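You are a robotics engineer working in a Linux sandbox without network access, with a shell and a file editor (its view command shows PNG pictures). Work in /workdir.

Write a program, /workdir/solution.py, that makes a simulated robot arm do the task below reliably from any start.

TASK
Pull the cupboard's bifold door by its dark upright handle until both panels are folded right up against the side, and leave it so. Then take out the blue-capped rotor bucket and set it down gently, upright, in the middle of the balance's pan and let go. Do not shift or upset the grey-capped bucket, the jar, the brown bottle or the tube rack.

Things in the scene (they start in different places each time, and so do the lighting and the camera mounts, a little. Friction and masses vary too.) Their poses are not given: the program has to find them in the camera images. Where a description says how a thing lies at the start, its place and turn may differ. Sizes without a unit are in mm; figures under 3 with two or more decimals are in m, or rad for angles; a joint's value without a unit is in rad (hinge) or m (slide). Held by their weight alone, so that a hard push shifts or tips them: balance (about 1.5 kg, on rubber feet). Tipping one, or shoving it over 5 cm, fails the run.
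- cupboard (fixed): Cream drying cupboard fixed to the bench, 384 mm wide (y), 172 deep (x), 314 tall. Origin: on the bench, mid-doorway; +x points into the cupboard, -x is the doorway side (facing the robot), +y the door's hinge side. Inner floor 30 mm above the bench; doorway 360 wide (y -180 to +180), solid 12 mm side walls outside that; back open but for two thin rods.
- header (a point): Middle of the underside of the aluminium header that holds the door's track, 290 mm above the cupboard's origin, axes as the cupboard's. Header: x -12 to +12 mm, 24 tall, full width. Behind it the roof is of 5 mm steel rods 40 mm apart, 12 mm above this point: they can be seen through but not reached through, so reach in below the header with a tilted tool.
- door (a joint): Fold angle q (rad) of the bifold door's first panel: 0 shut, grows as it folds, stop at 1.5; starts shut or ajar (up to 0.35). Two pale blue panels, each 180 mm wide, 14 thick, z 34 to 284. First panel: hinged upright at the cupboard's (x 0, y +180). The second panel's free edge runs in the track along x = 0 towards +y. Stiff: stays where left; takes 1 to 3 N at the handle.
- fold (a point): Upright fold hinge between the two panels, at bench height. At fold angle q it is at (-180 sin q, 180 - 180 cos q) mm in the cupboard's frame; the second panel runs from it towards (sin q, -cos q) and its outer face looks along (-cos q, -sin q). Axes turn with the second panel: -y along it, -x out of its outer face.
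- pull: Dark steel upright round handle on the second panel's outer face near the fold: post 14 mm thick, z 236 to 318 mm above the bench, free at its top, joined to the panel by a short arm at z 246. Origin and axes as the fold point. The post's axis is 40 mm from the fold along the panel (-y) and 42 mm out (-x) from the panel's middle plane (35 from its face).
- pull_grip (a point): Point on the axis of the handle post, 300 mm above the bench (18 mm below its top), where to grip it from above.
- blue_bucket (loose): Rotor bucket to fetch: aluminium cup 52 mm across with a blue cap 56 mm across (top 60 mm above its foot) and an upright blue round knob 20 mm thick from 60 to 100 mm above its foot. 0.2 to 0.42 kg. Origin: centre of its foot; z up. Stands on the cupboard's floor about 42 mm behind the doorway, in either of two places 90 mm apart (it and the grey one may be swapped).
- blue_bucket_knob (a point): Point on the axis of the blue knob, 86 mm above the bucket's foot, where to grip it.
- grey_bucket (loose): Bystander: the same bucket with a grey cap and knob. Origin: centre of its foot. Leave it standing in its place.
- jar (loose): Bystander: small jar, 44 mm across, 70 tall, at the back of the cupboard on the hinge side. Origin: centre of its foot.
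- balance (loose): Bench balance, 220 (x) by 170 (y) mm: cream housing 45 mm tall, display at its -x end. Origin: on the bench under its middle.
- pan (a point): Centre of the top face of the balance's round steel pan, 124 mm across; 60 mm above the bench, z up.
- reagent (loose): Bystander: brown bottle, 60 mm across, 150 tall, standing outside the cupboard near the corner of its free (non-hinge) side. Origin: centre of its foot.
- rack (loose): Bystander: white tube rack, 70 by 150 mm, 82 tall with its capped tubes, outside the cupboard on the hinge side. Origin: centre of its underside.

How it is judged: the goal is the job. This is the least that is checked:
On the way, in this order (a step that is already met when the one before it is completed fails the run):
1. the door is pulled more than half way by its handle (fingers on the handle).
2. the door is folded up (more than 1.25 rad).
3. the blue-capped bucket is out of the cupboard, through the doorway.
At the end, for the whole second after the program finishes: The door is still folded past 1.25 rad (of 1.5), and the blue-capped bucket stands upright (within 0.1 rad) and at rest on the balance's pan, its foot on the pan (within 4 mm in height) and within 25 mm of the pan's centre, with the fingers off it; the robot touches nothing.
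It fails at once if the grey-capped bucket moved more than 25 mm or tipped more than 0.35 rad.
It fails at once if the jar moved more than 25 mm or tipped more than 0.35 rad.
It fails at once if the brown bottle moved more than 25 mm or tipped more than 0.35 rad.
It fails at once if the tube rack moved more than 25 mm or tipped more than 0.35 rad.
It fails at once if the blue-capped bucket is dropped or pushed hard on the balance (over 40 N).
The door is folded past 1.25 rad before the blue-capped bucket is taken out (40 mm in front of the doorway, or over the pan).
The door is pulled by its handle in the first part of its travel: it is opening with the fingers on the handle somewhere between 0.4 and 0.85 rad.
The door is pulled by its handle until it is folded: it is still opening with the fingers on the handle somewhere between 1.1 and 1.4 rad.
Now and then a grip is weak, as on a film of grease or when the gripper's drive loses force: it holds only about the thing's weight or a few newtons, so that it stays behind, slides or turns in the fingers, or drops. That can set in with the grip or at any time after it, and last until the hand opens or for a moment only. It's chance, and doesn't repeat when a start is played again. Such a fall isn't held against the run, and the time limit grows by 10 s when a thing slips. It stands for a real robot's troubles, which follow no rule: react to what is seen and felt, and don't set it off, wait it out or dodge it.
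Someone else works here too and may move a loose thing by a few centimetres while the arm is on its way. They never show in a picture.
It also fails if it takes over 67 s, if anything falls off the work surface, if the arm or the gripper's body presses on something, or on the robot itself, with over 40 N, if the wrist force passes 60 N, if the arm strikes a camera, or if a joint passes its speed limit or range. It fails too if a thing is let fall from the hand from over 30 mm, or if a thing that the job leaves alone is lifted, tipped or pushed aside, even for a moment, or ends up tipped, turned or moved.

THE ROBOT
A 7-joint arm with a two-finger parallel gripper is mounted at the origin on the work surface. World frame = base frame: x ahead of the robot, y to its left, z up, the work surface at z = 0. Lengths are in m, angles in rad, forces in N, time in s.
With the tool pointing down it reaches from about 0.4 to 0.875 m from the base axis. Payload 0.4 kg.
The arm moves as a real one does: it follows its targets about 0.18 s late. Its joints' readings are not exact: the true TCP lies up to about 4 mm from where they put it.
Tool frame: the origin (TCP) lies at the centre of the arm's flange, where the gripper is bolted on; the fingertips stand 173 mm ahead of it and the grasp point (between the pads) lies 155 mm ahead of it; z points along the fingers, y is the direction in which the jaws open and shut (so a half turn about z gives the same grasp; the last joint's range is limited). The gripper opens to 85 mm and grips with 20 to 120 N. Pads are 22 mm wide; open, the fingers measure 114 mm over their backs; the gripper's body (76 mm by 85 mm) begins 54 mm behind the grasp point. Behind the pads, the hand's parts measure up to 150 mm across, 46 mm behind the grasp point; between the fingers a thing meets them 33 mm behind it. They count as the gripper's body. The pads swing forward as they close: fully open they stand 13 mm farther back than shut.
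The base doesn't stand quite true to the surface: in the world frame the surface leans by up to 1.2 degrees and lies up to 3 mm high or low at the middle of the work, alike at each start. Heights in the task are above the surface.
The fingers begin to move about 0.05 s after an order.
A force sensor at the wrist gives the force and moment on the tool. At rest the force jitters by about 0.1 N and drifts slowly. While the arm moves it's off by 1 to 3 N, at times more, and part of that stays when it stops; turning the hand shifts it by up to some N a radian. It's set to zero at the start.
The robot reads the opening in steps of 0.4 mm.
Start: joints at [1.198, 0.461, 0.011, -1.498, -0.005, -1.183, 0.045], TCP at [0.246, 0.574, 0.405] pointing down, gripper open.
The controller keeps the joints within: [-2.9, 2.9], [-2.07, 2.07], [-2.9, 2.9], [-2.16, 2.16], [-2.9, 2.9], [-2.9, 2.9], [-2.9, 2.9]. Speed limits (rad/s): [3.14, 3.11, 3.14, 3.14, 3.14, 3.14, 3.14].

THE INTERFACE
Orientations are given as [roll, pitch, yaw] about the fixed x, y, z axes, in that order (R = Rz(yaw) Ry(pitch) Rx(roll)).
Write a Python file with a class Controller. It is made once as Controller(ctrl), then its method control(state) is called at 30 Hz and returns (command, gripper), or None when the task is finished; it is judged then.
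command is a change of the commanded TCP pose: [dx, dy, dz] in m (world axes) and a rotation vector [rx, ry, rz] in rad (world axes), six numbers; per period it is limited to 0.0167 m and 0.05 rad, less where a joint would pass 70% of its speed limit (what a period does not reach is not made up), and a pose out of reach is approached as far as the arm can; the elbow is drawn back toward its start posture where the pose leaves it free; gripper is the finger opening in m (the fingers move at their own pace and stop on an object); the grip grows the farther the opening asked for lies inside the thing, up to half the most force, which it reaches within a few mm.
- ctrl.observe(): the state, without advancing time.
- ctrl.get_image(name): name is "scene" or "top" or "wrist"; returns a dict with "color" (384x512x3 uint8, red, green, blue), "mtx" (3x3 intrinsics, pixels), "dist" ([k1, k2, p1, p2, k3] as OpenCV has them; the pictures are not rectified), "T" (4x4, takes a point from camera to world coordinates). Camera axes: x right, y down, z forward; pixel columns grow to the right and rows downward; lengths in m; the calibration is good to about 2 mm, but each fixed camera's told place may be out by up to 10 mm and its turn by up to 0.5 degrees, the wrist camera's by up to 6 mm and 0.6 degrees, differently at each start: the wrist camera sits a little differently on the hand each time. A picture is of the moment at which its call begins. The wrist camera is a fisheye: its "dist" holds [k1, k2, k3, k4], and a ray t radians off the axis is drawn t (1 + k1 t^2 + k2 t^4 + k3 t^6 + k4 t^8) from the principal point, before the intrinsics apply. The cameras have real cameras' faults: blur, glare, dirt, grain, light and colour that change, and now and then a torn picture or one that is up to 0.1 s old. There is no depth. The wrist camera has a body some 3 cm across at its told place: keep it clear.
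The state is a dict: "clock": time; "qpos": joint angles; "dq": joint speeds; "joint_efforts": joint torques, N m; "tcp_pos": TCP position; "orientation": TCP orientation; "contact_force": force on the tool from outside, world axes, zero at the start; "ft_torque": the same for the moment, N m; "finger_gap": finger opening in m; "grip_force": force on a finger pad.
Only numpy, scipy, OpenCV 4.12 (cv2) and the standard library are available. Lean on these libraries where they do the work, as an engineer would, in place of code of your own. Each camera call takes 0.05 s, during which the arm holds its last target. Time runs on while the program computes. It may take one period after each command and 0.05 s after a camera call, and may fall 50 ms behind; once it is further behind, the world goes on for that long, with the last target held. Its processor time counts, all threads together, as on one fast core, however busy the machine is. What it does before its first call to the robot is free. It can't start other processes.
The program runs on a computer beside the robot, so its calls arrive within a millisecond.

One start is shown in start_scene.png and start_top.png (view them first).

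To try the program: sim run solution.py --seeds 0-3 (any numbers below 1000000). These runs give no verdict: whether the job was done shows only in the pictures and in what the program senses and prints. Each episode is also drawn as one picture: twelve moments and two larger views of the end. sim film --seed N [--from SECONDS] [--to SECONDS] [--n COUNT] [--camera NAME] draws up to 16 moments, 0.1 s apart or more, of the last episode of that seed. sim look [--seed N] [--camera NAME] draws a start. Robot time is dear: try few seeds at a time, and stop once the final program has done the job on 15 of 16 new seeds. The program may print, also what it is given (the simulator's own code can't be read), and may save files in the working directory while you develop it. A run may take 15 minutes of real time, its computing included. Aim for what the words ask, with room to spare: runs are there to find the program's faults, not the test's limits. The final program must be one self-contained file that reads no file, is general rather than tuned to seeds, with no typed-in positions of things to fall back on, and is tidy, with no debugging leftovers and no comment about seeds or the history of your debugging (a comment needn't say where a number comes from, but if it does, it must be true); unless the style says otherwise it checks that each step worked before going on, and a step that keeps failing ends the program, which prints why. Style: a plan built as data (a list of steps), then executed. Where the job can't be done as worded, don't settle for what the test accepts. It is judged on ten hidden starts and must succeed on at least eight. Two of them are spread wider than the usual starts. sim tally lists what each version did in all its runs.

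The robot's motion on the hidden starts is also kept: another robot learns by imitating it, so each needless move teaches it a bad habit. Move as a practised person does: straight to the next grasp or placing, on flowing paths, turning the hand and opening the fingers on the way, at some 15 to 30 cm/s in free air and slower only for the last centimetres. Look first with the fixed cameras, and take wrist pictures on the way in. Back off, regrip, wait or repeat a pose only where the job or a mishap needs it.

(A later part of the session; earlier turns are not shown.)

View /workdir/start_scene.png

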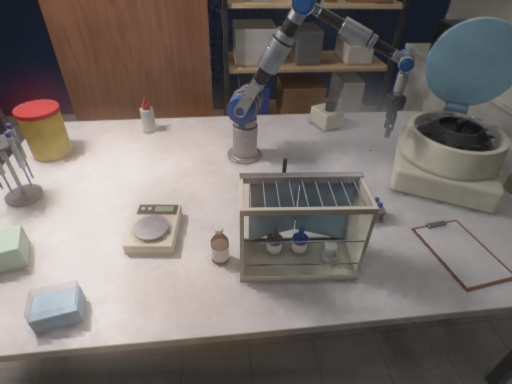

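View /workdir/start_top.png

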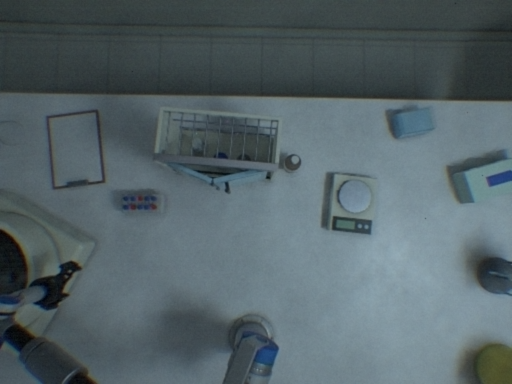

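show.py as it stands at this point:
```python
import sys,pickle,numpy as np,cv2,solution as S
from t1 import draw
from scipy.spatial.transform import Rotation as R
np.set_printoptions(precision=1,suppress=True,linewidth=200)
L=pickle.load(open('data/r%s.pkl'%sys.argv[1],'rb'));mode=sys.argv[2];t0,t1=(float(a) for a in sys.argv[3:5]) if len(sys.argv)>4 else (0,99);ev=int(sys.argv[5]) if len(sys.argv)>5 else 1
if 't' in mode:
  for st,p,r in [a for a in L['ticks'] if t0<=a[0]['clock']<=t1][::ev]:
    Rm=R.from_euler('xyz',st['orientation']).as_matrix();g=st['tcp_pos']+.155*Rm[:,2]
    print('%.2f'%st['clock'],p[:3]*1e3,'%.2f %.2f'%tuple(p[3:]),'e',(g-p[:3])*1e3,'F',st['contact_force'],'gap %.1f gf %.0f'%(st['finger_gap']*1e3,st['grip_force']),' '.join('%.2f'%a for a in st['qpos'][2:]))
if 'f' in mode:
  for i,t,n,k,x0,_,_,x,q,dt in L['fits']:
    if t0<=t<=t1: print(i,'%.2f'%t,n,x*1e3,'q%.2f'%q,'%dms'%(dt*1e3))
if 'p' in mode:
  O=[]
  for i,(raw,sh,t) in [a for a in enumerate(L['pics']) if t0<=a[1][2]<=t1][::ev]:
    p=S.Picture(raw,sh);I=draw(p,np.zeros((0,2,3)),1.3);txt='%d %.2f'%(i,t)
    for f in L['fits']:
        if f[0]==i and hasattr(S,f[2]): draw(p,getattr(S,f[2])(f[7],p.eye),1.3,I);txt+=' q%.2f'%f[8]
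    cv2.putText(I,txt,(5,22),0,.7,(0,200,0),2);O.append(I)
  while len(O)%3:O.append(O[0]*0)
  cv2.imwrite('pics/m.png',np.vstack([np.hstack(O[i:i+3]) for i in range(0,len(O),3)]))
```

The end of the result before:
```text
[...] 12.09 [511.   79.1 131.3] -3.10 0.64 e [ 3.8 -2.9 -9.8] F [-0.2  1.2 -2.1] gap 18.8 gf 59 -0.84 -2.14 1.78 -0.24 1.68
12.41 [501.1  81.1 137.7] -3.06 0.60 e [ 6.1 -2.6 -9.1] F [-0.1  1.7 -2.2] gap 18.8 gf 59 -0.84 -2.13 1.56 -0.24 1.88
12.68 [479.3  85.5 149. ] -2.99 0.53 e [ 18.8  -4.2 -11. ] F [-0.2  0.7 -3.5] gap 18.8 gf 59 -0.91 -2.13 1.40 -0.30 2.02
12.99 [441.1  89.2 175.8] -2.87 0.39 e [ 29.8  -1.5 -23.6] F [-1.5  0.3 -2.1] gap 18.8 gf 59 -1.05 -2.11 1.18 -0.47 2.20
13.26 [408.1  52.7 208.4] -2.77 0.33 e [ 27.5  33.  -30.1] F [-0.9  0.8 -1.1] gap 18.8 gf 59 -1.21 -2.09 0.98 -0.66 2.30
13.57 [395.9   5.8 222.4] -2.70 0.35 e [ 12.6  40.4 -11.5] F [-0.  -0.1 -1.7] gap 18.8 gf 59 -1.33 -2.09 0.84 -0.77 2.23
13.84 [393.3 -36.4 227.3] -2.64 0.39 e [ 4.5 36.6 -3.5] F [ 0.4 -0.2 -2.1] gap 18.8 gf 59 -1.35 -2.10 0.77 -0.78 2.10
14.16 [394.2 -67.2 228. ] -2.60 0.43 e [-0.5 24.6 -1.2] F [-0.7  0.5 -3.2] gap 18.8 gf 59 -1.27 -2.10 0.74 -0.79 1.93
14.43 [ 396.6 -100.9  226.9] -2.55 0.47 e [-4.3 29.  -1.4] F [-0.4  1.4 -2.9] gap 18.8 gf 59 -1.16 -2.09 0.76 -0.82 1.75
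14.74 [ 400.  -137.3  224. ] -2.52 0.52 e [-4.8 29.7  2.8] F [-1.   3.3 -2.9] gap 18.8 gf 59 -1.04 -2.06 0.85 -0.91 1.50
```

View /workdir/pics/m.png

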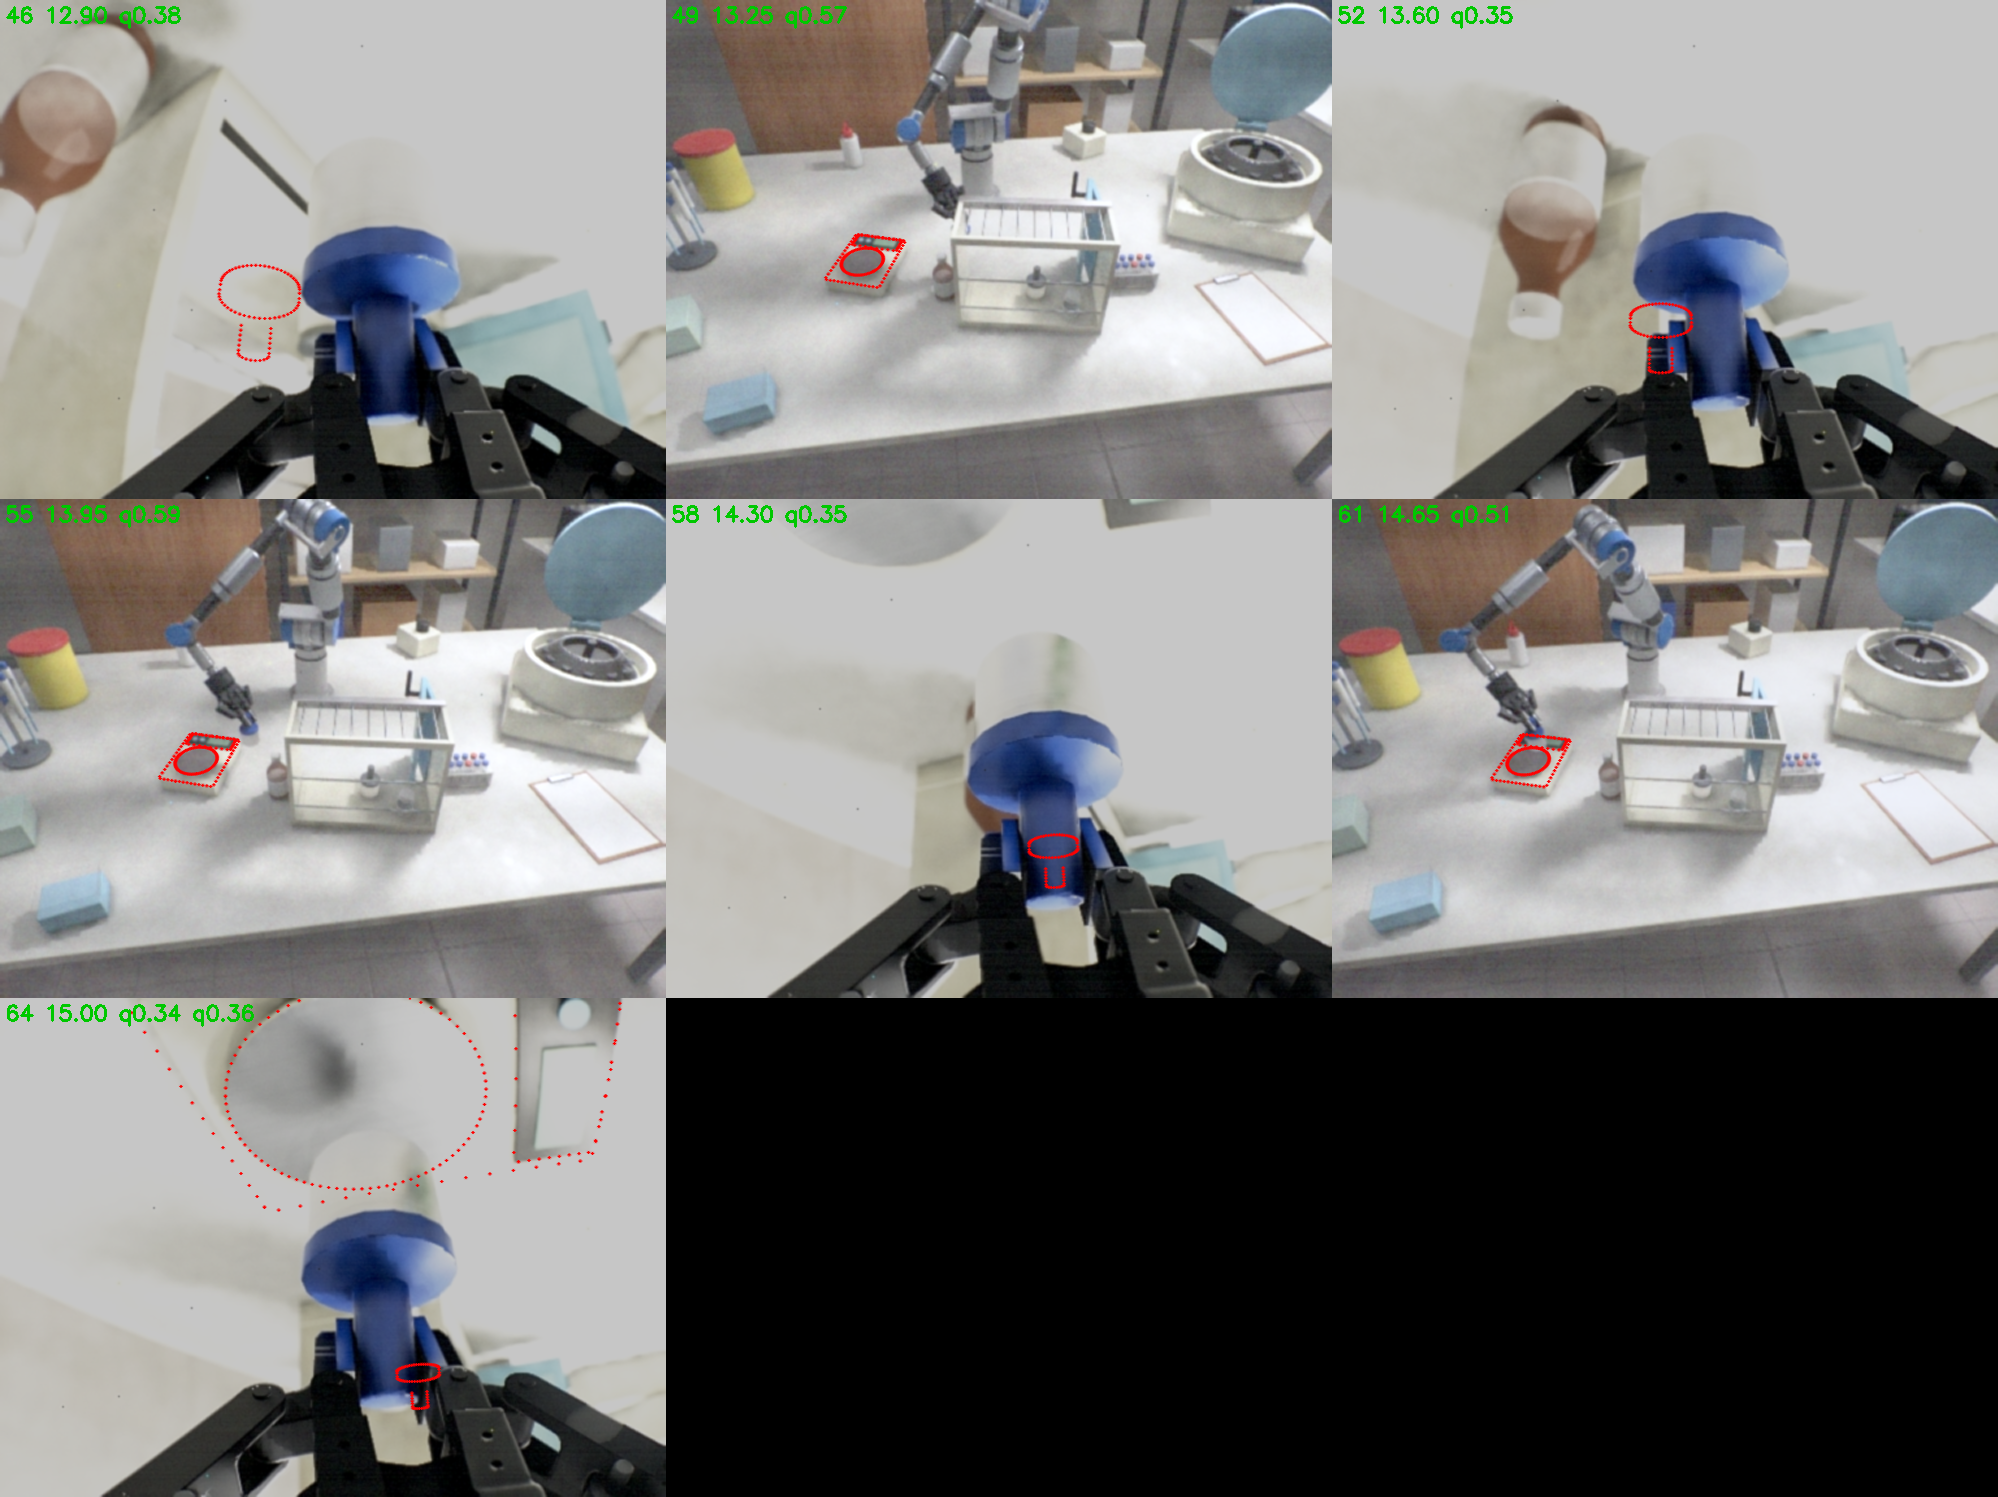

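```bash
cd /workdir; python3 show.py 0 t 12.6 13.7 1;python3 show.py 0 f 12 14 | grep bucket; python3 - <<'E'
import pickle,cv2,numpy as np
L=pickle.load(open('data/r0.pkl','rb'))
O=[cv2.putText(cv2.resize(r['color'][90:350,200:400,::-1],None,fx=2,fy=2),'%.2f'%t,(5,25),0,.8,(0,150,0),2) for r,s,t in L['pics'] if len(r['dist'])==4 and 12.1<t<13.9]
cv2.imwrite('pics/m.png',np.vstack([np.hstack(O[:4]),np.hstack(O[4:8])]))
E
```

View /workdir/pics/m.png

View /workdir/pics/film_24_0.png

```text
12.63 [440.9 -20.9 186.5] -2.35 0.62 e [ 24.7  35.1 -10.5] F [-3.9 -4.1 -4.1] gap 18.8 gf 59 -0.73 -2.10 1.13 -0.76 1.36
12.67 [435.8 -33.  188.2] -2.33 0.62 e [ 26.3  42.6 -10.6] F [-3.6 -6.4 -5.9] gap 18.8 gf 59 -0.73 -2.10 1.12 -0.78 1.34
12.75 [433.3 -39.9 189. ] -2.32 0.63 e [19.9 38.2 -8.1] F [-4.4 -5.8 -4. ] gap 18.8 gf 59 -0.74 -2.10 1.11 -0.83 1.28
12.78 [429.4 -52.6 190.2] -2.30 0.64 e [20.6 45.6 -8.6] F [-3.4 -5.8 -4.9] gap 18.8 gf 59 -0.74 -2.10 1.11 -0.85 1.26
12.87 [427.5 -59.8 190.8] -2.30 0.64 e [13.9 40.8 -6.6] F [-3.5 -5.2 -5.7] gap 18.8 gf 58 -0.75 -2.10 1.10 -0.90 1.20
12.90 [424.7 -72.9 191.7] -2.28 0.65 e [14.2 48.6 -6.2] F [-3.  -6.1 -6.6] gap 18.8 gf 58 -0.75 -2.10 1.10 -0.92 1.18
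12.98 [423.3 -80.3 192.1] -2.28 0.66 e [10.6 42.6 -3.4] F [-2.3 -6.5 -3.9] gap 19.1 gf 33 -0.75 -2.09 1.09 -0.97 1.12
13.02 [421.1 -93.7 192.7] -2.27 0.66 e [11.2 50.1 -3.3] F [-1.2 -8.2 -5.5] gap 19.1 gf 31 -0.75 -2.09 1.09 -0.98 1.10
13.10 [ 420.1 -101.2  193.1] -2.26 0.67 e [ 8.2 43.7 -2.1] F [-1.7 -4.1 -5.6] gap 18.4 gf 59 -0.76 -2.07 1.09 -1.03 1.05
13.13 [ 418.5 -114.9  193.5] -2.25 0.67 e [ 8.6 51.3 -2.4] F [-1.8 -6.6 -5. ] gap 18.4 gf 59 -0.76 -2.07 1.09 -1.05 1.03
13.22 [ 417.8 -122.6  193.7] -2.25 0.68 e [ 6.4 44.3 -1.4] F [-2.3 -5.8 -4.3] gap 18.4 gf 59 -0.76 -2.05 1.08 -1.09 0.99
13.25 [ 416.6 -136.4  194.1] -2.24 0.68 e [ 6.6 51.7 -1.7] F [-1.7 -5.8 -6.1] gap 18.4 gf 59 -0.76 -2.05 1.08 -1.11 0.97
13.33 [ 416.  -144.1  194.2] -2.23 0.69 e [ 4.7 43.9 -0.8] F [-1.6 -5.5 -5.1] gap 18.4 gf 59 -0.76 -2.03 1.08 -1.15 0.93
13.37 [ 415.2 -158.2  194.5] -2.23 0.69 e [ 4.7 51.2 -1. ] F [-1.3 -5.8 -6.8] gap 18.4 gf 59 -0.76 -2.02 1.07 -1.16 0.92
13.45 [ 414.8 -166.   194.7] -2.22 0.70 e [ 3.1 43.1 -0.4] F [-2.1 -4.2 -3.3] gap 18.4 gf 59 -0.75 -2.00 1.07 -1.20 0.88
13.48 [ 414.2 -180.2  195.2] -2.22 0.70 e [ 3.2 50.7 -0.9] F [-3.1 -5.5 -5.7] gap 18.4 gf 59 -0.75 -1.99 1.07 -1.22 0.87
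13.57 [ 413.9 -188.1  195.5] -2.22 0.70 e [ 2.2 43.4 -0.6] F [-2.3 -5.  -5.7] gap 18.4 gf 59 -0.75 -1.96 1.06 -1.25 0.84
13.60 [ 413.4 -202.5  196. ] -2.21 0.71 e [ 2.3 51.4 -1.2] F [-1.7 -5.7 -7.3] gap 18.4 gf 59 -0.74 -1.95 1.06 -1.26 0.83
13.68 [ 413.2 -210.6  196.3] -2.21 0.71 e [ 1.6 44.1 -0.9] F [-0.8 -5.5 -5.2] gap 18.4 gf 59 -0.73 -1.93 1.05 -1.30 0.81
40 12.20 bucket_model [571.8  15.5  27.8] q0.36 15ms
42 12.43 bucket_model [571.7  15.6  27.7] q0.38 13ms
44 12.67 bucket_model [571.7  15.6  27.5] q0.39 15ms
46 12.90 bucket_model [571.7  15.6  27.4] q0.38 10ms
48 13.13 bucket_model [571.8  15.5  22.1] q0.35 19ms
50 13.37 bucket_model [571.8  15.5  22.1] q0.36 16ms
52 13.60 bucket_model [571.8  15.6  22.1] q0.35 13ms
54 13.83 bucket_model [571.8  15.5  22. ] q0.35 20ms
```

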